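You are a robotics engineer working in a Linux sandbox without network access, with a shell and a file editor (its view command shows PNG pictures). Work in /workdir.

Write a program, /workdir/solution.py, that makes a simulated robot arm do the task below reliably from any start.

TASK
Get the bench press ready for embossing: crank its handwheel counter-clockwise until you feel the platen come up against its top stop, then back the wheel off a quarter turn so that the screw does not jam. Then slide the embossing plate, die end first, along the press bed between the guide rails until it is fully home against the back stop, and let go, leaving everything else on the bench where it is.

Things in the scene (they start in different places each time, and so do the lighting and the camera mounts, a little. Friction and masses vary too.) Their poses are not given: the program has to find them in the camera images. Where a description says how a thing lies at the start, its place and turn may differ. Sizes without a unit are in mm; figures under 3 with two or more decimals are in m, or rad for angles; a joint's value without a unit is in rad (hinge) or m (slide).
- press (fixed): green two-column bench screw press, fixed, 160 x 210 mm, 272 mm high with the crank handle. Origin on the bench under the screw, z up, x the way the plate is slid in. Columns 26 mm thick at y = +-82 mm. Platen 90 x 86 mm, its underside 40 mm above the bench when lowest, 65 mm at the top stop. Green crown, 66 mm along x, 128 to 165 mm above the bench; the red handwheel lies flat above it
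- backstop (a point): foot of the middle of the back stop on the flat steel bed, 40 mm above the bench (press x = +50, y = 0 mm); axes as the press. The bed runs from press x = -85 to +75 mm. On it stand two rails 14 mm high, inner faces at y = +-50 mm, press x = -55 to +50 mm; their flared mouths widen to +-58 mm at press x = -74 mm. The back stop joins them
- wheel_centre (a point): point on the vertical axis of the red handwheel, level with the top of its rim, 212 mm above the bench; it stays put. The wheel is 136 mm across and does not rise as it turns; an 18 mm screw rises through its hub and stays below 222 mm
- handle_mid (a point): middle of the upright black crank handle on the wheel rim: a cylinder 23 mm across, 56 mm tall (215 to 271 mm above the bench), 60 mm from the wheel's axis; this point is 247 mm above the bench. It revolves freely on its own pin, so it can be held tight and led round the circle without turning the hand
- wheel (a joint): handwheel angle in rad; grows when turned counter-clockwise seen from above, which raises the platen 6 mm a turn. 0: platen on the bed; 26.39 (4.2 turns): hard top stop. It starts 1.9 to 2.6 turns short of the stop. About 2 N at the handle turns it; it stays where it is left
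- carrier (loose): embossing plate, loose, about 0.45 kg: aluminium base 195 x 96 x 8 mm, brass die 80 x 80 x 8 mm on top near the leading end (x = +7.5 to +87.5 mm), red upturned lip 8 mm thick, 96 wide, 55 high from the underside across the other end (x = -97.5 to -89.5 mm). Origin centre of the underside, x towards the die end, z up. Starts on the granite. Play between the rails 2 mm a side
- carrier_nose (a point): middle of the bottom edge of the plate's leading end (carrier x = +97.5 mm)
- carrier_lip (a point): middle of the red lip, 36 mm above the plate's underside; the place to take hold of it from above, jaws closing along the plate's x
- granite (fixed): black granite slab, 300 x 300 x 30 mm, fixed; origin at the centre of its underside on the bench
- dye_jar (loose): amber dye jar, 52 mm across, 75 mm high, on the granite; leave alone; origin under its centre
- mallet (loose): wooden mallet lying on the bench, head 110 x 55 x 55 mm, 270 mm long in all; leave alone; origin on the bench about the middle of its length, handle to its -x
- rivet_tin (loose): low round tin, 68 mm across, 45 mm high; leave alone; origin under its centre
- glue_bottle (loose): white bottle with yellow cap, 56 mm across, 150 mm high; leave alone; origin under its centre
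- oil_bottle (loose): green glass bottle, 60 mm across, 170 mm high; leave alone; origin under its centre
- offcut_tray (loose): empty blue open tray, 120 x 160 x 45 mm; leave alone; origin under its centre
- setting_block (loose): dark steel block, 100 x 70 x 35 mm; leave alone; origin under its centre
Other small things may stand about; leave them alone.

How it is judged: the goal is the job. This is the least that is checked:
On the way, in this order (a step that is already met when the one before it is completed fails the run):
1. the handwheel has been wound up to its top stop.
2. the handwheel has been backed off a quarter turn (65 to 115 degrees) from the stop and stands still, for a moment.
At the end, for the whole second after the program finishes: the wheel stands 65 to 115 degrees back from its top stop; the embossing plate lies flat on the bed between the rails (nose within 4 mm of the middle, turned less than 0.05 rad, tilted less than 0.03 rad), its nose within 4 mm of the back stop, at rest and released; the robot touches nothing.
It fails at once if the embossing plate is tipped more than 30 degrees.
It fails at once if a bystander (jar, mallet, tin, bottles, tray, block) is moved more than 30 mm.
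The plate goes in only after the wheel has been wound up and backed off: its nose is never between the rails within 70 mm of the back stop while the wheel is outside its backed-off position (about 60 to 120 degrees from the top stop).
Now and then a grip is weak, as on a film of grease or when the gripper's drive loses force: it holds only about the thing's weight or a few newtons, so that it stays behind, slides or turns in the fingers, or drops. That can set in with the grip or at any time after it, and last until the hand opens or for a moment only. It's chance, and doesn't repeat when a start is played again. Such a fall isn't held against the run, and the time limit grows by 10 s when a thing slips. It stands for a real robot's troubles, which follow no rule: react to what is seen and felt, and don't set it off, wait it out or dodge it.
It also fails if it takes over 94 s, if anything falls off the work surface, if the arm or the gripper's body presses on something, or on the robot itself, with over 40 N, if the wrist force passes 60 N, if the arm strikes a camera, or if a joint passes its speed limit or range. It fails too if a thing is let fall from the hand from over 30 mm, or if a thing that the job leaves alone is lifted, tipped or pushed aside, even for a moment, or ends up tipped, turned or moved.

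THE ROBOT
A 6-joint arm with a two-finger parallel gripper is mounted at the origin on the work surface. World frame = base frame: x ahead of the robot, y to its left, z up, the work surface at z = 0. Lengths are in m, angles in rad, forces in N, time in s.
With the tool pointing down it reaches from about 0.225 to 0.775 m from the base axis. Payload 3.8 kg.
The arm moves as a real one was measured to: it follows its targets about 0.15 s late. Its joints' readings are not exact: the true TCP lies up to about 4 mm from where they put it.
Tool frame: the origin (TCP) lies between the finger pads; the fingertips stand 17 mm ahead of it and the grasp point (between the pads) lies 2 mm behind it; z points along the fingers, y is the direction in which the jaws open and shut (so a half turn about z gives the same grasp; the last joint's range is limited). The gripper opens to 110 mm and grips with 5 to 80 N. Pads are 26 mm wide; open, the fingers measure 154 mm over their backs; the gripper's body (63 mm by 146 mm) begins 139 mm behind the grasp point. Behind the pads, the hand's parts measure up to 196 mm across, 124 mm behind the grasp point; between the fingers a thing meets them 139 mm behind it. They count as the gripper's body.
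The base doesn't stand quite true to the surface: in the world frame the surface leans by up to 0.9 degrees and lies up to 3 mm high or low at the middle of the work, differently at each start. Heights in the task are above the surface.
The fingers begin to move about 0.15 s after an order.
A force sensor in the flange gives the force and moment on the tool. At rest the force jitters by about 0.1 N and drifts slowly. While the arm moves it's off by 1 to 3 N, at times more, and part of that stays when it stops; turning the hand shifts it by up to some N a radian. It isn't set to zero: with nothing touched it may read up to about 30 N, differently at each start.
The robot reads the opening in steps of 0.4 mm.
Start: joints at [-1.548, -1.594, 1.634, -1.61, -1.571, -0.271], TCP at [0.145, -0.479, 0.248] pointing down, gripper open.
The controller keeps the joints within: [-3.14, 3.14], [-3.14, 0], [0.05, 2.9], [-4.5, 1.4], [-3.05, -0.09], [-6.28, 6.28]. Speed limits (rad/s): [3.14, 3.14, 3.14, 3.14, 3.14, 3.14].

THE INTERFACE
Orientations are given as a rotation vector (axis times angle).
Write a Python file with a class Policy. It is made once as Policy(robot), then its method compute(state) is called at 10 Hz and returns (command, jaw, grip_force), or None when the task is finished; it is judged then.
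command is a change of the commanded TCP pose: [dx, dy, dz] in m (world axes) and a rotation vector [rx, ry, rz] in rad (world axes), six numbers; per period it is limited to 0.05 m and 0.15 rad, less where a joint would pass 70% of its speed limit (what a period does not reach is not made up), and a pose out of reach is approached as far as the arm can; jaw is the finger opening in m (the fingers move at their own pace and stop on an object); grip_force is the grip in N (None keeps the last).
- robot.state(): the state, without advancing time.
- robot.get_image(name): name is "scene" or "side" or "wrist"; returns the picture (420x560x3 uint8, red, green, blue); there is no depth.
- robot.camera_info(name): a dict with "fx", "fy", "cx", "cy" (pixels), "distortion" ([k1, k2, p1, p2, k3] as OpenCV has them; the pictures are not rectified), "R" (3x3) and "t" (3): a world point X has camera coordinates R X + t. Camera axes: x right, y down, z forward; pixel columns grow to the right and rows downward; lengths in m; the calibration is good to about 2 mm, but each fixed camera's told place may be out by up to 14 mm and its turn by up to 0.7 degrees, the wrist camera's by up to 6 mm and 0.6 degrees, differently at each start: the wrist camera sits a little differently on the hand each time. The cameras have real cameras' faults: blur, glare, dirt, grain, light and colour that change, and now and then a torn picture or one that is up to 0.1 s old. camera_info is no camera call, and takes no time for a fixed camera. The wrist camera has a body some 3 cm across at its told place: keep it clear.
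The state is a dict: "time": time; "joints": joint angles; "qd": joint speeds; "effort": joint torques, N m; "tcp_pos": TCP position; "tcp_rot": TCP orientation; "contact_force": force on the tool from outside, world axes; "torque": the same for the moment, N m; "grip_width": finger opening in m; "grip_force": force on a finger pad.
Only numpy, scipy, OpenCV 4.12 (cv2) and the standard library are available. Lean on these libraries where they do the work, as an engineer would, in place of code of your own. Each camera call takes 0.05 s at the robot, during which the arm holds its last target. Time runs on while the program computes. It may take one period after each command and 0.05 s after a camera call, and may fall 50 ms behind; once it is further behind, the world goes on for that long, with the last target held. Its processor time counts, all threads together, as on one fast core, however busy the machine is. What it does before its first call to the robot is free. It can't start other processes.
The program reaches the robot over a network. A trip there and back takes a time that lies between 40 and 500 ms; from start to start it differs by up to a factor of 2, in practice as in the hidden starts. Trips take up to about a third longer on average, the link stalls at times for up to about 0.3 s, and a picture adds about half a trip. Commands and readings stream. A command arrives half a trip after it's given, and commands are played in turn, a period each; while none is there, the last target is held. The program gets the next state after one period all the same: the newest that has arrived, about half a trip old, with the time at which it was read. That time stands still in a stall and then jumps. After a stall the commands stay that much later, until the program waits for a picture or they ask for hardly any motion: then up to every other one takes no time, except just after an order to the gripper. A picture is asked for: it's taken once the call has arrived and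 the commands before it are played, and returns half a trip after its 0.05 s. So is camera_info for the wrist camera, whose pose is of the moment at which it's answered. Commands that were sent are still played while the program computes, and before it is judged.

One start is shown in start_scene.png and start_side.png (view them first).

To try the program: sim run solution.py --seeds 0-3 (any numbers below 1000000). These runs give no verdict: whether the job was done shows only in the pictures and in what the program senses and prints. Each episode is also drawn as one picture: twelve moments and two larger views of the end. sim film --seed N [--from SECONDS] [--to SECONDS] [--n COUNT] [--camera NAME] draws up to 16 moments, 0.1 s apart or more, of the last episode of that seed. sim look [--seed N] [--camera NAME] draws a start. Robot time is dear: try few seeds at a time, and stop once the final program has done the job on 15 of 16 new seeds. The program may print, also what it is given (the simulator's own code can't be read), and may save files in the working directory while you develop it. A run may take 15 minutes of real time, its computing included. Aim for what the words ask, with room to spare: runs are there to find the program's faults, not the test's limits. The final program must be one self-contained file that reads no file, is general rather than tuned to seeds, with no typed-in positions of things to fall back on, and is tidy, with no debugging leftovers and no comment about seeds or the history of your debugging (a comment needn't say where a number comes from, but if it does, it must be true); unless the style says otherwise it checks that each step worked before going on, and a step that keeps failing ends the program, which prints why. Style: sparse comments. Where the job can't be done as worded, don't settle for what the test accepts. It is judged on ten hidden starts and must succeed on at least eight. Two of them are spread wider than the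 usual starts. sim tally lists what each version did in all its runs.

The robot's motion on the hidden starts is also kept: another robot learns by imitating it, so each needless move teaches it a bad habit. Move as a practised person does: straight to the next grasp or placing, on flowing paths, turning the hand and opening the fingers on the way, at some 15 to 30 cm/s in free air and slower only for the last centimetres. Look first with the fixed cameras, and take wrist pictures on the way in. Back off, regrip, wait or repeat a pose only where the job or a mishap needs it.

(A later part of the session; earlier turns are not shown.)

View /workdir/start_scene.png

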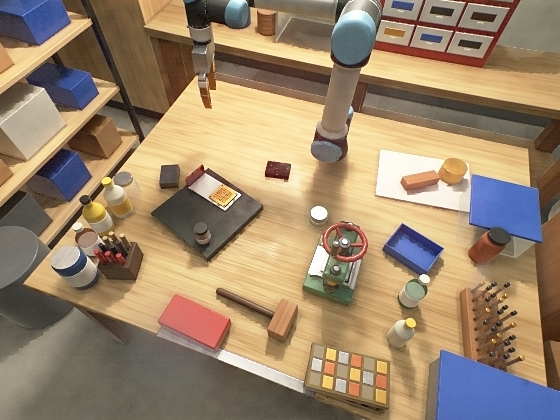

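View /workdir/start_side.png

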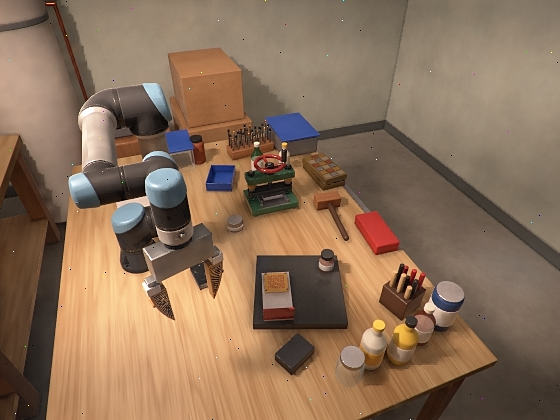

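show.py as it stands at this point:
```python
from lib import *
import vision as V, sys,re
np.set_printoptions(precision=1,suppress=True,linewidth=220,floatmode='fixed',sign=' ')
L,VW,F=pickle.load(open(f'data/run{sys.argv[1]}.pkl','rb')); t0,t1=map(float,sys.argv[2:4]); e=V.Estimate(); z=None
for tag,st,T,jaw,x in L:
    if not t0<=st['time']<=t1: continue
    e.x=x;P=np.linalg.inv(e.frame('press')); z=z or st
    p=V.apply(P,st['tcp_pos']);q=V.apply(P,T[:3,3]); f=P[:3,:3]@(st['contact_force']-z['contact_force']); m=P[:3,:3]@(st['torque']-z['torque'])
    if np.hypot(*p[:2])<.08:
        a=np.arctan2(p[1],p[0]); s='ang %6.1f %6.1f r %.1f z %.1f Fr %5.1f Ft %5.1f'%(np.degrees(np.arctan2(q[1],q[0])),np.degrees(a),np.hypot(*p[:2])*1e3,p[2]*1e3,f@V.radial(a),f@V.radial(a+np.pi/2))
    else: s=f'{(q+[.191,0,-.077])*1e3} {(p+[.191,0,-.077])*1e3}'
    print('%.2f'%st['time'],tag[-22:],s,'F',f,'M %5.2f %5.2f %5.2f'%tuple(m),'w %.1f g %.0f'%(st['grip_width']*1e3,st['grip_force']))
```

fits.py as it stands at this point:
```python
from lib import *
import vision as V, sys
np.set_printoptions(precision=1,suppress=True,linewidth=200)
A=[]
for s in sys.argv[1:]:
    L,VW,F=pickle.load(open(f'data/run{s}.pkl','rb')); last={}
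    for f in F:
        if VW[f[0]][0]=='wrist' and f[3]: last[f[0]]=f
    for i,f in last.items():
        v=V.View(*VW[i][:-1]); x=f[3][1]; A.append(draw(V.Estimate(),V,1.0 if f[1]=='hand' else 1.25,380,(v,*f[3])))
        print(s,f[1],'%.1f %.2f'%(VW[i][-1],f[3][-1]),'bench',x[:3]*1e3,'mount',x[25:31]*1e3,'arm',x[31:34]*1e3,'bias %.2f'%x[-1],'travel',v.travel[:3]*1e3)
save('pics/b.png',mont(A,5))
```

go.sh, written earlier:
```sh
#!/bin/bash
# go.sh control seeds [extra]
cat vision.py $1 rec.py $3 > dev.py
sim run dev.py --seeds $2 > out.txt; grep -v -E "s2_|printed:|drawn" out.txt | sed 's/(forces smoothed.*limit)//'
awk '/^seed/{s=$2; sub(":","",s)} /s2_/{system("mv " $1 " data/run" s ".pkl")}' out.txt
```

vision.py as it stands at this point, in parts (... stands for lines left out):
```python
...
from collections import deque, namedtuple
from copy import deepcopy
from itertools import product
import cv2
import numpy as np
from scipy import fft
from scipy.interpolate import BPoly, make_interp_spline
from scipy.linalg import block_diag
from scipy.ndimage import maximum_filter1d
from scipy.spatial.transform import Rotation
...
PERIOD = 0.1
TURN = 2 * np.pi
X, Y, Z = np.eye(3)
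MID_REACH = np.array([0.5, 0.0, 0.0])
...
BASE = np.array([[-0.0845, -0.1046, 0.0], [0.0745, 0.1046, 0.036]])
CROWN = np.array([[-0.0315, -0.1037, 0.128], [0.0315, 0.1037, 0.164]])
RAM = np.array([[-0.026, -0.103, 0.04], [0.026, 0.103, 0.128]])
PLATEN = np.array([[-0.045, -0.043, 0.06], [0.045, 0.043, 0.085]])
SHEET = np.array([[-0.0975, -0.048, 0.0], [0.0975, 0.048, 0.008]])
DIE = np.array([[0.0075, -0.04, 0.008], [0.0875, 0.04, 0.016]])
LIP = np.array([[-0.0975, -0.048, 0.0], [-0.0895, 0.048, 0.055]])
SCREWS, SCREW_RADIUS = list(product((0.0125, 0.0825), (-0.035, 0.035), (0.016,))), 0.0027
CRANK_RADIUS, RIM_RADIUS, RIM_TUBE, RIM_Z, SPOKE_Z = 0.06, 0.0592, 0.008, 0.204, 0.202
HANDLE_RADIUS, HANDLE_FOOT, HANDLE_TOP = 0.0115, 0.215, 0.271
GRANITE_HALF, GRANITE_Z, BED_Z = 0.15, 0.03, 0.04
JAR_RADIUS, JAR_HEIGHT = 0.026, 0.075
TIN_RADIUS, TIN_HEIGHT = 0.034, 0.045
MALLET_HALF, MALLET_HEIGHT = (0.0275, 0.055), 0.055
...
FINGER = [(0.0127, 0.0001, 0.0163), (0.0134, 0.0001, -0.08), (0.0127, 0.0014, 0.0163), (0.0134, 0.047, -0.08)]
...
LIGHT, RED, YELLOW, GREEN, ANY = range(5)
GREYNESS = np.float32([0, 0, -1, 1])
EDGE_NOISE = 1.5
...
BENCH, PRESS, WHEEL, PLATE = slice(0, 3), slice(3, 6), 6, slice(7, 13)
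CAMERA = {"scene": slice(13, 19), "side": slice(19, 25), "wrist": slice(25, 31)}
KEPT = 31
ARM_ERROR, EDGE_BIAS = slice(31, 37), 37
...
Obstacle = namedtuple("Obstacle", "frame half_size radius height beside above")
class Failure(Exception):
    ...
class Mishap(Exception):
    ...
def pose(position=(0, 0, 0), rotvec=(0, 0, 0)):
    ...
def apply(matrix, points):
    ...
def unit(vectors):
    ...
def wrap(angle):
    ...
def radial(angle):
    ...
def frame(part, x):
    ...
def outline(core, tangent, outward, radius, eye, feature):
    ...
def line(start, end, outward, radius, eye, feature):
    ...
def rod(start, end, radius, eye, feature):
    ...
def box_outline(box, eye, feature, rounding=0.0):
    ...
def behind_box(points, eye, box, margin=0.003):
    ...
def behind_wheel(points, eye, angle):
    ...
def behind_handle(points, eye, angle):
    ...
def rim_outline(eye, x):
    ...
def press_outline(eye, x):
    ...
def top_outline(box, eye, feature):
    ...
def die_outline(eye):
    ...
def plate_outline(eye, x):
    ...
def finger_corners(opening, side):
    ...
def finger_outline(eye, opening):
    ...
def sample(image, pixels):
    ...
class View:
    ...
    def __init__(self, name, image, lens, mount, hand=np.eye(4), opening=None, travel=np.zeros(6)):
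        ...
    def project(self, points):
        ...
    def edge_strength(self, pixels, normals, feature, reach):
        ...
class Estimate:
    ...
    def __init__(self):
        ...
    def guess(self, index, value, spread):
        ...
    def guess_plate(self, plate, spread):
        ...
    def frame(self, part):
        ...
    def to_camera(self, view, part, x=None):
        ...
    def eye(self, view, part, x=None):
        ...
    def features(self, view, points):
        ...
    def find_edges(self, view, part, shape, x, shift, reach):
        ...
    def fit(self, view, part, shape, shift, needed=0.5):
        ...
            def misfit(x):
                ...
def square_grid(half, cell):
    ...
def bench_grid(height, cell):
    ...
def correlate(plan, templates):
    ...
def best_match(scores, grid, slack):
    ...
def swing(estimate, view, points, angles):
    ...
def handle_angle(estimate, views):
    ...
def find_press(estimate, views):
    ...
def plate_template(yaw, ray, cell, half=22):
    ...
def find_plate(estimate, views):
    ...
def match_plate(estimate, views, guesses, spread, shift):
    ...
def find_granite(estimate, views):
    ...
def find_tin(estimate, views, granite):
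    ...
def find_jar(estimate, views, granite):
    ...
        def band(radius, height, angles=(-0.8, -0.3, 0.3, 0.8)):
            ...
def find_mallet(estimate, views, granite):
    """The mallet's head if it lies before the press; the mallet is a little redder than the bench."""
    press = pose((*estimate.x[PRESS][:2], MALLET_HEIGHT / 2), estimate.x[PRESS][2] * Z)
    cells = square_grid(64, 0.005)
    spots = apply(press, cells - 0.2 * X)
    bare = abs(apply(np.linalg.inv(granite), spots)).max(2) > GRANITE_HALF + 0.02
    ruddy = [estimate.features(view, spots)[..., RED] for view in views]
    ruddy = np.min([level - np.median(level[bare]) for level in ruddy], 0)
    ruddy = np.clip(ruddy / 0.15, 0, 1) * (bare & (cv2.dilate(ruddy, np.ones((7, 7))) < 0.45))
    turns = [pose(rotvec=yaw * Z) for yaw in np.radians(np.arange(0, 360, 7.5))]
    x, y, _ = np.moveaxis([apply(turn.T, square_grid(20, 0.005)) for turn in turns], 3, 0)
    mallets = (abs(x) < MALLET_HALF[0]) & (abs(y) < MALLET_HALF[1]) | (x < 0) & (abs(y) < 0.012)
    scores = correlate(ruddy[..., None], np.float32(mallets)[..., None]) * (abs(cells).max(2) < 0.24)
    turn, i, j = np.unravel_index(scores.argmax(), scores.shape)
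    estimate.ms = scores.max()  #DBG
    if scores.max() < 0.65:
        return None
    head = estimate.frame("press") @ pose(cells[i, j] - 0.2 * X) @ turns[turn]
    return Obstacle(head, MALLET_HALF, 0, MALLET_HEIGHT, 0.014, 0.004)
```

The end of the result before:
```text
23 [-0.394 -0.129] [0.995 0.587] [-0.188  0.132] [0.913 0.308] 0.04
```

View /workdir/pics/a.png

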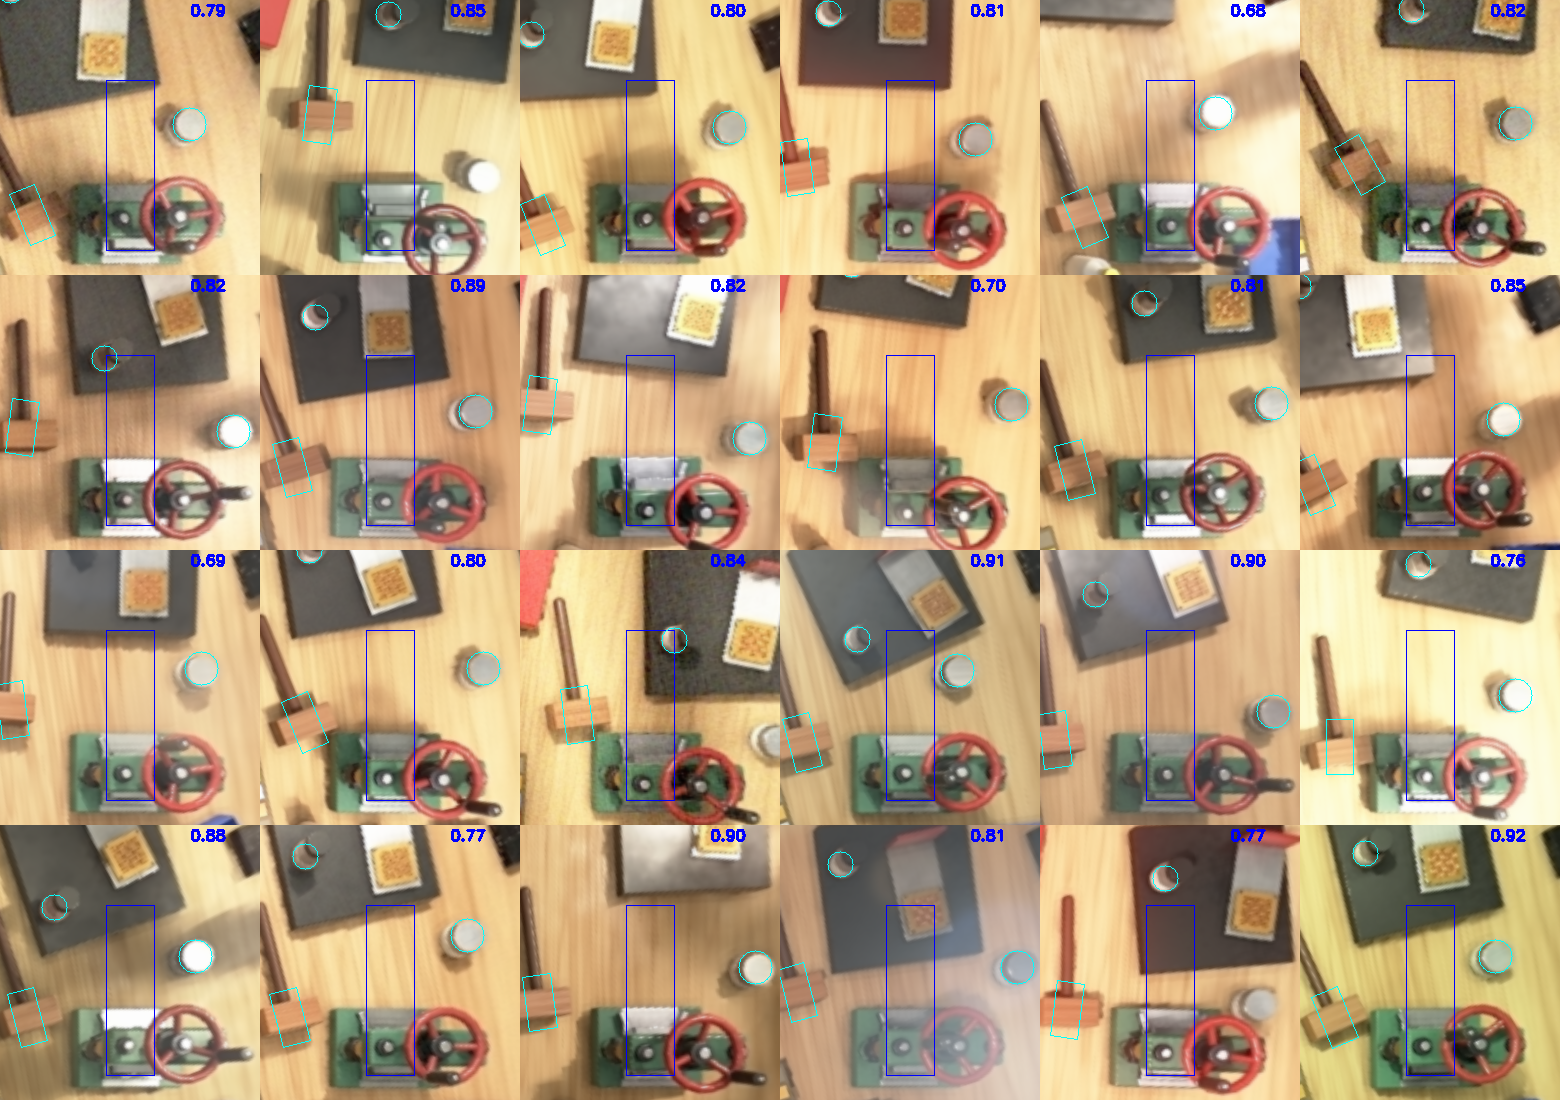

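```bash
cd /workdir; sed -i 's/scores.max() < 0.65/scores.max() < 0.6/' vision.py; ./go.sh ctl.py 4-7; python3 show.py 5 17.3 40 | cut -c1-150| tail -75; grep drawn out.txt
```

```text
seed 4: ran (30.62 s, 0.42 s of it while the program computed)
  peaks : {'wrist_N': 20.48, 'joint_speed': 0.26}
    stop 0.5 [-0.8  0.3 -0.1]
    wheel seen 5.1
    approach [4. 0.] 1 jar True
    carry top 0.069
    hold 0.82 side -0.2 drop 0.3 [-0.46  0.47 -0.08]
    bed 0.1 at -68
    home [46.5  0.1 39.4] [-12.1   2.2   6. ]
    final 0.93 [-0.7  0.3 -0.5] [ 0.16  0.33 -0.2 ]
    Done: the wheel is a quarter turn off its top stop and the plate is home.
seed 5: ran (35.53 s, 1.78 s of it while the program computed)
  peaks : {'wrist_N': 18.82, 'joint_speed': 0.25}
    stop -0.2 [-1.   0.2 -0. ]
    wheel seen -1.8
    approach [0. 0.] 0 jar True
    carry top 0.068
    hold 0.86 side 1.7 drop -12.4 [-0.43  0.69 -0.22]
    home [-83.6   0.9  42. ] [-7.   0.5  1.5]
    At 22.3 s, inserting the plate: the plate sticks 134 mm short of the back stop
    refound 0.85 [-87.  -1.  -1.] [-0.  -0.8 86.4]
    carry top 0.070
    hold 0.86 side 0.7 drop -1.7 [-0.39 -0.07 -0.27]
    bed -0.8 at -67
    home [48.9  0.1 37.9] [-10.    2.    3.2]
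    final 0.77 [-0.9  1.  -0.1] [0.09 0.23 0.18]
    Done: the wheel is a quarter turn off its top stop and the plate is home.
seed 6: ran (29.17 s, 0.76 s of it while the program computed)
  peaks : {'wrist_N': 20.94, 'joint_speed': 0.3}
    stop 0.3 [-2.6 -0.3 -0.1]
    wheel seen 2.4
    approach [ 22. -12.] 0 jar True
    carry top 0.070
    hold 0.65 side -0.4 drop -1.6 [-0.56 -0.53  0.39]
    bed -2.2 at -64
    home [46.6  0.1 38.7] [-6.6  1.4  4.6]
    final 0.86 [-0.4 -0.3  0.8] [-0.25  0.    0.07]
    Done: the wheel is a quarter turn off its top stop and the plate is home.
seed 7: ran (28.59 s, 0.42 s of it while the program computed)
  peaks : {'wrist_N': 19.54, 'joint_speed': 0.23}
    stop -0.1 [-1.1 -0.6 -0.7]
    wheel seen -0.7
    approach [0. 0.] 0 jar True
    carry top 0.070
    hold 0.91 side -0.0 drop -2.8 [ 0.11 -0.13  0.24]
    bed 0.9 at -70
    home [50.2  0.1 40.8] [-8.   2.1  4.4]
    final 0.82 [-0.1  0.9  0.1] [ 0.03 -0.01  0.04]
    Done: the wheel is a quarter turn off its top stop and the plate is home.
4 run
26.40 sert_plate/move/follow [-87.2  -6.0 -36.9] [-87.5  -6.1   1.5] F [-1.4 -0.0  0.3] M  0.00  0.15 -0.13 w 29.9 g 0
26.50 sert_plate/move/follow [-87.2  -6.0 -41.7] [-87.5  -6.1 -14.1] F [-0.3 -0.8 -0.2] M -0.01  0.15 -0.15 w 29.9 g 0
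26.60 sert_plate/move/follow [-87.1  -6.0 -43.8] [-87.4  -6.0 -26.3] F [-0.5 -0.4 -0.6] M  0.04  0.14 -0.15 w 29.9 g 0
26.70 t_plate/close/wait_for [-87.1  -6.0 -43.8] [-87.2  -6.0 -34.9] F [-0.8 -0.1 -0.2] M  0.03  0.13 -0.13 w 29.9 g 0
26.80 t_plate/close/wait_for [-87.1  -6.0 -43.8] [-87.2  -6.0 -40.2] F [-1.2  0.4 -0.1] M  0.04  0.15 -0.14 w 29.9 g 0
26.90 t_plate/close/wait_for [-87.1  -6.0 -43.8] [-87.1  -5.9 -42.8] F [-0.6 -0.4  0.1] M  0.03  0.13 -0.14 w 29.9 g 0
27.00 t_plate/close/wait_for [-87.1  -6.0 -43.8] [-87.1  -6.0 -43.5] F [-1.0 -0.5  0.5] M  0.02  0.12 -0.13 w 9.4 g 0
27.10 ert_plate/carry/follow [-87.1  -6.0 -41.1] [-87.4  -6.0 -43.6] F [-2.5  1.2  3.2] M  0.48  0.61 -0.11 w 5.3 g 70
27.20 ert_plate/carry/follow [-87.1  -5.9 -33.4] [-87.4  -6.1 -43.6] F [-2.0  1.1  3.0] M  0.49  0.60 -0.11 w 5.3 g 70
27.30 ert_plate/carry/follow [-87.1  -5.3 -20.3] [-87.3  -5.8 -43.2] F [-1.6  0.1 -3.6] M  0.02  0.72 -0.19 w 5.3 g 70
27.40 ert_plate/carry/follow [-87.0  -4.1  -3.8] [-87.2  -5.5 -40.0] F [-1.4 -0.2 -5.4] M  0.06  0.69 -0.18 w 5.3 g 70
27.50 ert_plate/carry/follow [-87.2  -3.1   9.8] [-87.2  -5.3 -32.3] F [-1.2 -0.9 -4.8] M  0.01  0.61 -0.16 w 5.3 g 70
27.60 ert_plate/carry/follow [-87.8  -2.2  20.0] [-87.1  -4.8 -20.0] F [-1.5  0.2 -4.4] M  0.04  0.50 -0.15 w 5.3 g 70
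27.70 ert_plate/carry/follow [-88.9  -1.6  26.6] [-87.2  -4.0  -5.6] F [-1.2 -0.2 -3.2] M  0.04  0.45 -0.13 w 5.3 g 70
27.80 ert_plate/carry/follow [-91.2  -1.1  28.9] [-87.4  -3.2   7.5] F [-1.0  0.1 -3.7] M  0.05  0.42 -0.14 w 5.3 g 70
27.90 ert_plate/carry/follow [-94.3  -0.5  25.0] [-88.0  -2.3  17.7] F [ 0.1 -0.7 -3.3] M  0.05  0.44 -0.12 w 5.3 g 70
28.00 ert_plate/carry/follow [-95.0  -0.1  17.0] [-89.3  -1.7  24.3] F [-0.7 -0.5 -3.0] M  0.05  0.38 -0.12 w 5.3 g 70
28.10 ert_plate/carry/follow [-95.0  -0.0  11.8] [-91.5  -1.1  26.3] F [-0.8 -0.6 -3.0] M  0.02  0.40 -0.13 w 5.3 g 70
28.20 ert_plate/carry/follow [-95.0   0.0  10.0] [-93.6  -0.5  23.1] F [-0.7 -0.5 -3.2] M  0.03  0.47 -0.12 w 5.3 g 70
28.30 ist/insert_plate/carry [-95.0   0.0  10.0] [-94.6   0.0  17.3] F [-0.7 -0.2 -3.7] M  0.05  0.46 -0.13 w 5.3 g 70
28.40 slide_home/move/follow [-92.8   0.0   9.4] [-94.9   0.2  12.8] F [-1.0 -0.9 -4.2] M  0.01  0.45 -0.14 w 5.3 g 70
28.69 slide_home/move/follow [-87.8   0.0   8.0] [-95.0   0.3   9.7] F [-0.6  0.1 -3.5] M  0.02  0.44 -0.14 w 5.3 g 70
28.79 slide_home/move/follow [-82.8   0.0   6.6] [-94.4   0.3   9.5] F [-1.3  0.3 -3.5] M  0.06  0.50 -0.15 w 5.3 g 70
28.89 slide_home/move/follow [-78.5   0.0   5.4] [-92.0   0.3   8.8] F [-1.5  0.2 -3.6] M  0.05  0.50 -0.14 w 5.3 g 70
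28.99 slide_home/move/follow [-77.0   0.0   5.0] [-87.8   0.3   7.6] F [-1.1 -0.1 -4.3] M  0.04  0.47 -0.14 w 5.3 g 70
29.09 nsert_plate/slide_home [-75.5   0.0   4.2] [-83.2   0.3   6.3] F [-1.2 -0.3 -4.6] M  0.06  0.42 -0.13 w 5.3 g 70
29.19 nsert_plate/slide_home [-74.0   0.0   3.4] [-79.6   0.3   5.3] F [-1.0  0.3 -3.9] M  0.05  0.39 -0.12 w 5.3 g 70
29.29 nsert_plate/slide_home [-72.5   0.0   2.6] [-77.4   0.3   4.6] F [-0.6 -0.2 -3.9] M  0.01  0.43 -0.13 w 5.3 g 70
29.39 nsert_plate/slide_home [-71.0   0.0   1.8] [-75.7   0.3   3.9] F [-1.2  0.3 -4.1] M  0.06  0.43 -0.13 w 5.3 g 70
29.49 nsert_plate/slide_home [-69.5   0.0   1.0] [-74.1   0.3   3.1] F [-1.0  0.1 -3.6] M  0.02  0.44 -0.14 w 5.3 g 70
29.59 nsert_plate/slide_home [-68.0   0.0   0.2] [-72.6   0.3   2.3] F [-1.3 -0.2 -3.4] M  0.05  0.44 -0.14 w 5.3 g 70
29.69 nsert_plate/slide_home [-66.5   0.0  -0.6] [-71.1   0.3   1.5] F [-1.1  0.3 -4.1] M  0.04  0.44 -0.13 w 5.3 g 70
29.79 nsert_plate/slide_home [-65.0   0.0  -1.4] [-69.6   0.3   0.7] F [-1.0  0.3 -3.1] M  0.04  0.36 -0.14 w 5.3 g 70
29.89 nsert_plate/slide_home [-63.5   0.0  -2.2] [-68.1   0.2  -0.1] F [-1.4  0.0 -2.7] M  0.03  0.31 -0.13 w 5.3 g 70
29.99 nsert_plate/slide_home [-60.5   0.0  -0.8] [-66.6   0.2  -0.8] F [-1.2 -0.4 -1.8] M  0.03  0.28 -0.12 w 5.3 g 70
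30.09 nsert_plate/slide_home [-57.5   0.0  -0.8] [-65.1   0.2  -1.6] F [-0.8 -0.2 -1.6] M  0.03  0.21 -0.14 w 5.3 g 70
30.19 nsert_plate/slide_home [-54.5   0.0  -0.9] [-63.2   0.2  -1.8] F [-1.2 -0.4 -2.9] M  0.02  0.31 -0.11 w 5.3 g 70
30.29 nsert_plate/slide_home [-51.5   0.0  -0.9] [-60.6   0.2  -1.3] F [-0.8 -0.2 -2.4] M  0.05  0.31 -0.13 w 5.3 g 70
30.39 nsert_plate/slide_home [-48.5   0.0  -0.9] [-57.7   0.2  -1.2] F [-0.6 -0.0 -2.7] M  0.00  0.34 -0.11 w 5.3 g 70
30.49 nsert_plate/slide_home [-45.5   0.0  -1.0] [-54.7   0.2  -1.2] F [-1.4 -0.3 -2.9] M  0.02  0.33 -0.11 w 5.3 g 70
30.59 nsert_plate/slide_home [-40.5   0.0  -1.0] [-51.7   0.2  -1.2] F [-0.9 -0.2 -2.1] M  0.03  0.27 -0.12 w 5.3 g 70
30.69 nsert_plate/slide_home [-33.5   0.0  -1.1] [-48.7   0.2  -1.2] F [-1.0 -0.1 -2.1] M  0.05  0.24 -0.13 w 5.3 g 70
30.79 nsert_plate/slide_home [-26.5   0.0  -1.1] [-45.1   0.2  -1.2] F [-1.6 -0.3 -2.1] M  0.05  0.29 -0.14 w 5.3 g 70
30.89 nsert_plate/slide_home [-19.5   0.0  -1.1] [-40.1   0.2  -1.2] F [-1.9 -0.3 -1.8] M  0.03  0.26 -0.13 w 5.3 g 70
30.99 nsert_plate/slide_home [-12.5   0.0  -1.1] [-33.7   0.1  -1.3] F [-1.7  0.2 -1.9] M  0.05  0.23 -0.13 w 5.3 g 70
31.09 nsert_plate/slide_home [-5.5  0.0 -1.1] [-26.9   0.1  -1.3] F [-1.3  0.2 -2.0] M  0.07  0.22 -0.14 w 5.3 g 70
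31.19 nsert_plate/slide_home [ 1.5  0.0 -1.2] [-19.9   0.1  -1.3] F [-1.8 -0.1 -2.1] M  0.06  0.21 -0.12 w 5.3 g 70
31.29 nsert_plate/slide_home [ 8.5  0.0 -1.2] [-13.0   0.1  -1.3] F [-1.8 -0.3 -1.6] M  0.06  0.22 -0.13 w 5.3 g 70
31.39 nsert_plate/slide_home [15.5  0.0 -1.2] [-5.9  0.1 -1.4] F [-1.4 -0.3 -2.2] M  0.06  0.20 -0.15 w 5.3 g 70
31.49 nsert_plate/slide_home [22.5  0.0 -1.3] [ 1.0  0.1 -1.4] F [-1.4 -0.5 -2.6] M  0.06  0.20 -0.12 w 5.3 g 70
31.59 nsert_plate/slide_home [29.5  0.0 -1.3] [ 8.0  0.1 -1.4] F [-1.7  0.2 -2.4] M  0.06  0.23 -0.15 w 5.3 g 70
31.69 nsert_plate/slide_home [36.0  0.0 -1.3] [15.0  0.1 -1.4] F [-1.8 -0.5 -2.1] M  0.04  0.23 -0.12 w 5.3 g 70
31.79 nsert_plate/slide_home [41.1  0.0 -1.4] [22.0  0.2 -1.5] F [-1.5 -0.0 -2.4] M  0.06  0.22 -0.14 w 5.3 g 70
31.89 nsert_plate/slide_home [44.6  0.0 -1.4] [28.9  0.1 -1.5] F [-1.9 -0.1 -1.9] M  0.06  0.21 -0.13 w 5.3 g 70
31.99 nsert_plate/slide_home [46.6  0.0 -1.4] [35.2  0.1 -1.5] F [-1.2 -0.4 -1.8] M  0.06  0.18 -0.14 w 5.3 g 70
32.09 nsert_plate/slide_home [47.0  0.0 -1.4] [40.2  0.2 -1.6] F [-1.4  0.1 -2.2] M  0.03  0.16 -0.13 w 5.3 g 70
32.19 nsert_plate/slide_home [47.0  0.0 -1.5] [43.7  0.2 -1.6] F [-1.0 -0.3 -2.2] M  0.07  0.17 -0.14 w 5.3 g 70
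32.29 nsert_plate/slide_home [48.0  0.0 -1.5] [45.8  0.2 -1.6] F [-1.1 -0.4 -1.9] M  0.06  0.15 -0.14 w 5.3 g 70
32.39 nsert_plate/slide_home [49.0  0.0 -1.5] [46.6  0.2 -1.7] F [-1.7 -0.3 -2.2] M  0.07  0.19 -0.16 w 5.3 g 70
32.49 nsert_plate/slide_home [50.0  0.0 -1.5] [47.2  0.2 -1.7] F [-1.6 -0.1 -1.7] M  0.08  0.23 -0.13 w 5.3 g 70
32.59 nsert_plate/slide_home [51.0  0.0 -1.6] [48.0  0.2 -1.7] F [-1.4 -0.3 -1.8] M  0.07  0.22 -0.15 w 5.3 g 70
32.69 nsert_plate/slide_home [51.7  0.0 -1.6] [48.7  0.2 -1.7] F [-5.2  0.8 -1.1] M  0.35  1.36 -0.15 w 5.3 g 70
32.79 nsert_plate/slide_home [48.9  0.0 -1.6] [48.9  0.2 -1.7] F [-10.5   1.8  -0.4] M  0.75  3.11 -0.16 w 5.3 g 70
32.89 rt_plate/open/wait_for [48.9  0.0 -1.6] [49.1  0.2 -1.7] F [-15.4   3.0   0.6] M  1.06  4.58 -0.17 w 5.3 g 70
32.99 rt_plate/open/wait_for [48.9  0.0 -1.6] [48.9  0.2 -1.7] F [-10.4   1.8  -1.0] M  0.77  3.22 -0.16 w 5.3 g 70
33.09 rt_plate/open/wait_for [48.9  0.0 -1.6] [48.7  0.2 -1.8] F [-4.9  0.6 -1.9] M  0.34  1.43 -0.16 w 5.3 g 70
33.19 sert_plate/move/follow [ 48.9   0.0   0.8] [48.9  0.0 -1.6] F [-1.1 -0.6  0.1] M  0.01  0.10 -0.13 w 23.4 g 0
33.29 sert_plate/move/follow [ 49.0   0.0   7.8] [48.9  0.0 -1.6] F [-1.0 -0.5  0.1] M  0.01  0.10 -0.12 w 29.1 g 0
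33.39 sert_plate/move/follow [ 49.1   0.1  19.5] [48.9  0.1 -0.9] F [-1.3 -0.1 -0.1] M  0.04  0.10 -0.13 w 29.9 g 0
33.49 sert_plate/move/follow [ 49.3   0.1  33.4] [ 48.9   0.1   2.1] F [-1.1  0.0 -0.6] M  0.06  0.08 -0.11 w 29.9 g 0
33.59 sert_plate/move/follow [ 49.4   0.2  44.4] [ 49.0   0.2   9.1] F [-0.6 -0.7 -0.2] M  0.07  0.08 -0.13 w 29.9 g 0
33.69 sert_plate/move/follow [ 49.5   0.2  52.2] [ 49.1   0.1  19.9] F [-1.0  0.1 -0.0] M  0.04  0.08 -0.13 w 29.9 g 0
33.79 sert_plate/move/follow [ 49.6   0.2  56.8] [49.3 -0.0 32.1] F [-2.1 -0.7  0.3] M  0.04  0.06 -0.11 w 29.9 g 0
33.89 sert_plate/move/follow [ 49.6   0.2  58.4] [49.4 -0.0 42.7] F [-1.2  0.4  0.2] M  0.06  0.08 -0.14 w 29.9 g 0
33.99  [ 49.6   0.2  58.4] [ 49.5   0.0  50.5] F [-0.9 -0.2  0.8] M  0.04  0.07 -0.14 w 29.9 g 0
seed 4 drawn, picture: /workdir/pics/film_38_4.png
seed 5 drawn, picture: /workdir/pics/film_38_5.png
seed 6 drawn, picture: /workdir/pics/film_38_6.png
seed 7 drawn, picture: /workdir/pics/film_38_7.png
```

```bash
cd /workdir; python3 show.py 5 18 24 | cut -c1-150; python3 fits.py 5 6 7 >/dev/null
```

View /workdir/pics/film_38_6.png

View /workdir/pics/b.png

```text
18.02 sert_plate/move/follow [-377.0  164.0   33.5] [-360.0  159.8   88.7] F [ 0.0  0.0  0.0] M  0.00  0.00  0.00 w 29.9 g 0
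18.12 sert_plate/move/follow [-377.7  164.1   17.8] [-366.8  161.2   72.5] F [-0.3  0.1 -0.7] M -0.01  0.07  0.02 w 29.9 g 0
18.22 sert_plate/move/follow [-377.7  164.1    5.6] [-372.7  162.6   53.6] F [-1.7  1.3 -1.5] M -0.01  0.13 -0.00 w 29.9 g 0
18.32 sert_plate/move/follow [-377.7  164.1   -3.2] [-376.0  163.5   35.4] F [-0.7  1.7 -1.6] M -0.01  0.11 -0.00 w 29.9 g 0
18.42 sert_plate/move/follow [-377.7  164.1   -8.2] [-377.3  163.9   19.9] F [-0.7  0.0 -1.5] M -0.02  0.05  0.01 w 29.9 g 0
18.52 sert_plate/move/follow [-377.7  164.1  -10.2] [-377.6  164.1    7.6] F [-1.5 -0.2 -2.3] M -0.02  0.08  0.00 w 29.9 g 0
18.62 t_plate/close/wait_for [-377.7  164.1  -10.2] [-377.6  164.1   -1.3] F [-0.4  0.7 -1.4] M -0.01  0.03 -0.03 w 29.9 g 0
18.72 t_plate/close/wait_for [-377.7  164.1  -10.2] [-377.6  164.2   -6.7] F [-0.5  0.5 -1.8] M -0.01  0.05  0.01 w 29.9 g 0
18.82 t_plate/close/wait_for [-377.7  164.1  -10.2] [-377.6  164.2   -9.2] F [-0.5  0.4 -2.0] M -0.01  0.06  0.01 w 29.9 g 0
18.92 t_plate/close/wait_for [-377.7  164.1  -10.2] [-377.7  164.1   -9.9] F [-0.7  0.3 -1.4] M -0.03  0.06  0.01 w 9.4 g 0
19.02 ert_plate/carry/follow [-377.7  164.1   -6.1] [-377.7  164.0  -10.0] F [ 0.0  0.8  2.2] M  0.06 -0.58 -0.01 w 5.7 g 70
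19.12 ert_plate/carry/follow [-377.7  164.0    1.2] [-377.7  164.0  -10.0] F [-0.5  0.9  2.2] M  0.08 -0.57 -0.01 w 5.7 g 70
19.22 ert_plate/carry/follow [-377.3  163.5   12.0] [-377.5  164.1   -9.1] F [-0.0 -0.3 -3.5] M -0.17 -0.22 -0.04 w 5.7 g 70
19.32 ert_plate/carry/follow [-373.0  160.9   20.0] [-377.5  164.3   -5.4] F [-1.0  0.4 -6.6] M  0.04  0.39 -0.00 w 5.7 g 70
19.42 ert_plate/carry/follow [-363.3  155.3   25.4] [-377.4  164.1    1.7] F [-1.2  0.6 -5.8] M  0.07  0.43  0.01 w 5.7 g 70
19.52 ert_plate/carry/follow [-348.1  146.3   27.8] [-376.2  163.0   10.7] F [-1.0  0.5 -6.5] M  0.10  0.51  0.00 w 5.7 g 70
19.62 ert_plate/carry/follow [-331.6  136.1   28.0] [-371.4  160.1   18.4] F [-0.3  1.1 -5.6] M  0.15  0.55  0.01 w 5.7 g 70
19.72 ert_plate/carry/follow [-315.2  125.7   28.0] [-361.8  154.3   23.7] F [-0.2  1.1 -4.6] M  0.07  0.21 -0.01 w 5.3 g 53
19.82 ert_plate/carry/follow [-298.9  115.1   28.0] [-348.1  146.1   26.4] F [-1.2  0.3 -6.6] M  0.17  0.75 -0.02 w 4.5 g 70
19.92 ert_plate/carry/follow [-282.8  104.4   28.0] [-332.4  136.3   27.4] F [-1.3 -0.2 -5.9] M  0.07  0.45 -0.02 w 4.5 g 70
20.02 ert_plate/carry/follow [-266.6   93.6   28.0] [-316.2  126.1   27.6] F [-1.6  0.3 -5.3] M  0.06  0.42 -0.03 w 4.5 g 70
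20.12 ert_plate/carry/follow [-250.5   82.8   28.0] [-300.1  115.6   27.7] F [-1.7  1.4 -5.4] M  0.04  0.42 -0.04 w 4.5 g 70
20.22 ert_plate/carry/follow [-234.4   71.9   28.0] [-283.9  105.0   27.7] F [-1.1  0.6 -6.1] M  0.05  0.42 -0.05 w 4.5 g 70
20.32 ert_plate/carry/follow [-218.3   61.2   28.0] [-267.8   94.2   27.7] F [-1.0  0.4 -6.0] M  0.05  0.41 -0.07 w 4.5 g 70
20.42 ert_plate/carry/follow [-202.1   50.5   28.0] [-251.7   83.4   27.7] F [-1.2  0.5 -6.8] M  0.04  0.40 -0.08 w 4.5 g 70
20.52 ert_plate/carry/follow [-185.8   40.0   28.0] [-235.6   72.6   27.7] F [ 0.1  0.1 -5.8] M  0.03  0.43 -0.07 w 4.5 g 70
20.62 ert_plate/carry/follow [-169.4   29.6   28.0] [-219.5   61.8   27.7] F [-1.0  0.6 -6.3] M  0.04  0.45 -0.09 w 4.5 g 70
20.72 ert_plate/carry/follow [-152.8   19.5   28.0] [-203.3   51.2   27.7] F [-2.6  0.8 -6.2] M  0.01  0.47 -0.11 w 4.5 g 70
20.82 ert_plate/carry/follow [-135.9   10.2   27.1] [-187.0   40.7   27.7] F [-2.5  0.9 -7.3] M  0.03  0.47 -0.09 w 4.5 g 70
20.92 ert_plate/carry/follow [-120.6    3.4   24.6] [-170.5   30.4   27.7] F [-1.5  0.5 -5.4] M  0.03  0.45 -0.10 w 4.5 g 70
21.02 ert_plate/carry/follow [-108.9    0.3   19.8] [-154.0   20.4   27.5] F [-1.4  0.7 -4.4] M -0.02  0.45 -0.12 w 4.5 g 70
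21.12 ert_plate/carry/follow [-101.3    0.1   14.5] [-137.6   11.6   26.3] F [-0.5 -0.2 -5.1] M -0.06  0.41 -0.12 w 4.5 g 70
21.22 ert_plate/carry/follow [-97.7   0.0  11.9] [-122.8    5.1   23.7] F [-1.1 -1.2 -4.9] M -0.12  0.35 -0.13 w 4.5 g 70
21.32 ert_plate/carry/follow [-95.0   0.0  10.0] [-111.2    1.8   19.4] F [ 0.3 -1.5 -5.3] M -0.08  0.30 -0.13 w 4.5 g 70
21.42 ist/insert_plate/carry [-95.0   0.0  10.0] [-103.3    0.8   15.1] F [-0.4  0.3 -5.7] M -0.02  0.31 -0.12 w 4.5 g 70
21.52 slide_home/move/follow [-92.8  -0.3  10.9] [-98.6   0.5  12.1] F [-1.3  0.1 -6.1] M -0.01  0.38 -0.12 w 4.5 g 70
21.81 slide_home/move/follow [-87.8  -0.8  12.9] [-95.1   0.3   9.7] F [-1.1  0.5 -5.7] M  0.01  0.46 -0.12 w 4.5 g 70
21.91 slide_home/move/follow [-82.8  -1.4  15.0] [-94.4   0.3   9.9] F [-1.4  0.6 -5.8] M  0.04  0.50 -0.11 w 4.5 g 70
22.01 slide_home/move/follow [-78.5  -1.9  16.7] [-91.9  -0.0  10.9] F [-2.0  0.5 -5.8] M  0.03  0.53 -0.11 w 4.5 g 70
22.11 slide_home/move/follow [-77.0  -2.1  17.3] [-87.8  -0.6  12.6] F [-0.7  0.4 -6.2] M  0.02  0.47 -0.13 w 4.5 g 70
22.21 nsert_plate/slide_home [-83.6  -2.1  17.3] [-83.5  -1.1  14.5] F [-8.3  0.9 -4.2] M  0.35  2.82 -0.16 w 4.5 g 70
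22.31 persist/recover_plate [-82.0  -1.7  16.4] [-82.0  -1.7  16.4] F [-20.8   2.0  -1.3] M  0.63  7.16 -0.13 w 4.5 g 70
22.41 recover_plate/wait_for [-82.0  -1.7  16.4] [-82.2  -2.0  17.3] F [-12.4   1.5  -3.3] M  0.41  4.35 -0.17 w 4.5 g 70
22.51 e/set_down/move/follow [-82.0  -1.7  15.9] [-82.7  -1.8  16.8] F [-5.8  0.7 -5.5] M -0.00  1.92 -0.17 w 4.5 g 70
22.61 e/set_down/move/follow [-82.0  -1.7  15.3] [-82.7  -1.6  16.4] F [-5.5  0.3 -5.4] M -0.08  2.05 -0.18 w 4.5 g 70
22.71 er_plate/open/wait_for [-82.0  -1.7  15.3] [-82.8  -1.6  16.1] F [-6.0  0.4 -5.1] M -0.10  2.21 -0.16 w 4.5 g 70
22.81 er_plate/open/wait_for [-82.0  -1.7  15.3] [-82.9  -1.6  15.7] F [-6.5 -0.0 -4.7] M -0.12  2.37 -0.16 w 4.5 g 70
22.91 er_plate/open/wait_for [-82.0  -1.7  15.3] [-82.9  -1.6  15.4] F [-7.1  0.2 -4.8] M -0.11  2.50 -0.15 w 4.5 g 70
23.01 over_plate/move/follow [-82.0  -1.7  18.1] [-82.2  -1.7  15.3] F [-0.6  0.3 -2.0] M -0.00  0.04 -0.10 w 23.1 g 0
23.11 over_plate/move/follow [-81.9  -1.7  26.4] [-82.0  -1.7  15.3] F [-1.1  0.1 -2.1] M  0.01  0.09 -0.12 w 29.1 g 0
23.21 over_plate/move/follow [-81.7  -1.6  40.1] [-82.0  -1.6  16.1] F [-0.9  0.5 -2.0] M -0.00  0.10 -0.09 w 29.9 g 0
23.31 over_plate/move/follow [-81.5  -1.6  58.7] [-81.9  -1.6  19.7] F [-0.9  1.5 -3.0] M  0.02  0.09 -0.14 w 29.9 g 0
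23.41 over_plate/move/follow [-81.3  -1.5  75.2] [-81.8  -1.5  27.9] F [-1.3 -0.0 -2.6] M  0.01  0.07 -0.09 w 29.9 g 0
23.51 over_plate/move/follow [-81.1  -1.5  88.0] [-81.7  -1.6  41.1] F [-0.4  0.9 -2.4] M  0.00  0.07 -0.11 w 29.9 g 0
23.61 over_plate/move/follow [-81.0  -1.5  97.2] [-81.6  -1.8  57.5] F [-2.0  1.9 -2.7] M  0.01  0.07 -0.13 w 29.9 g 0
23.71 over_plate/move/follow [-81.0  -1.5 102.7] [-81.4  -1.8  73.1] F [-1.0  1.8 -2.5] M  0.03  0.10 -0.12 w 29.9 g 0
23.81 over_plate/move/follow [-81.0  -1.5 104.6] [-81.2  -1.8  85.9] F [-1.6  0.6 -2.6] M  0.02  0.10 -0.12 w 29.9 g 0
23.91 sert_plate/move/follow [-81.2  -1.6 102.0] [-81.1  -1.7  95.2] F [-0.6  0.7 -1.2] M  0.02  0.06 -0.11 w 29.9 g 0
```

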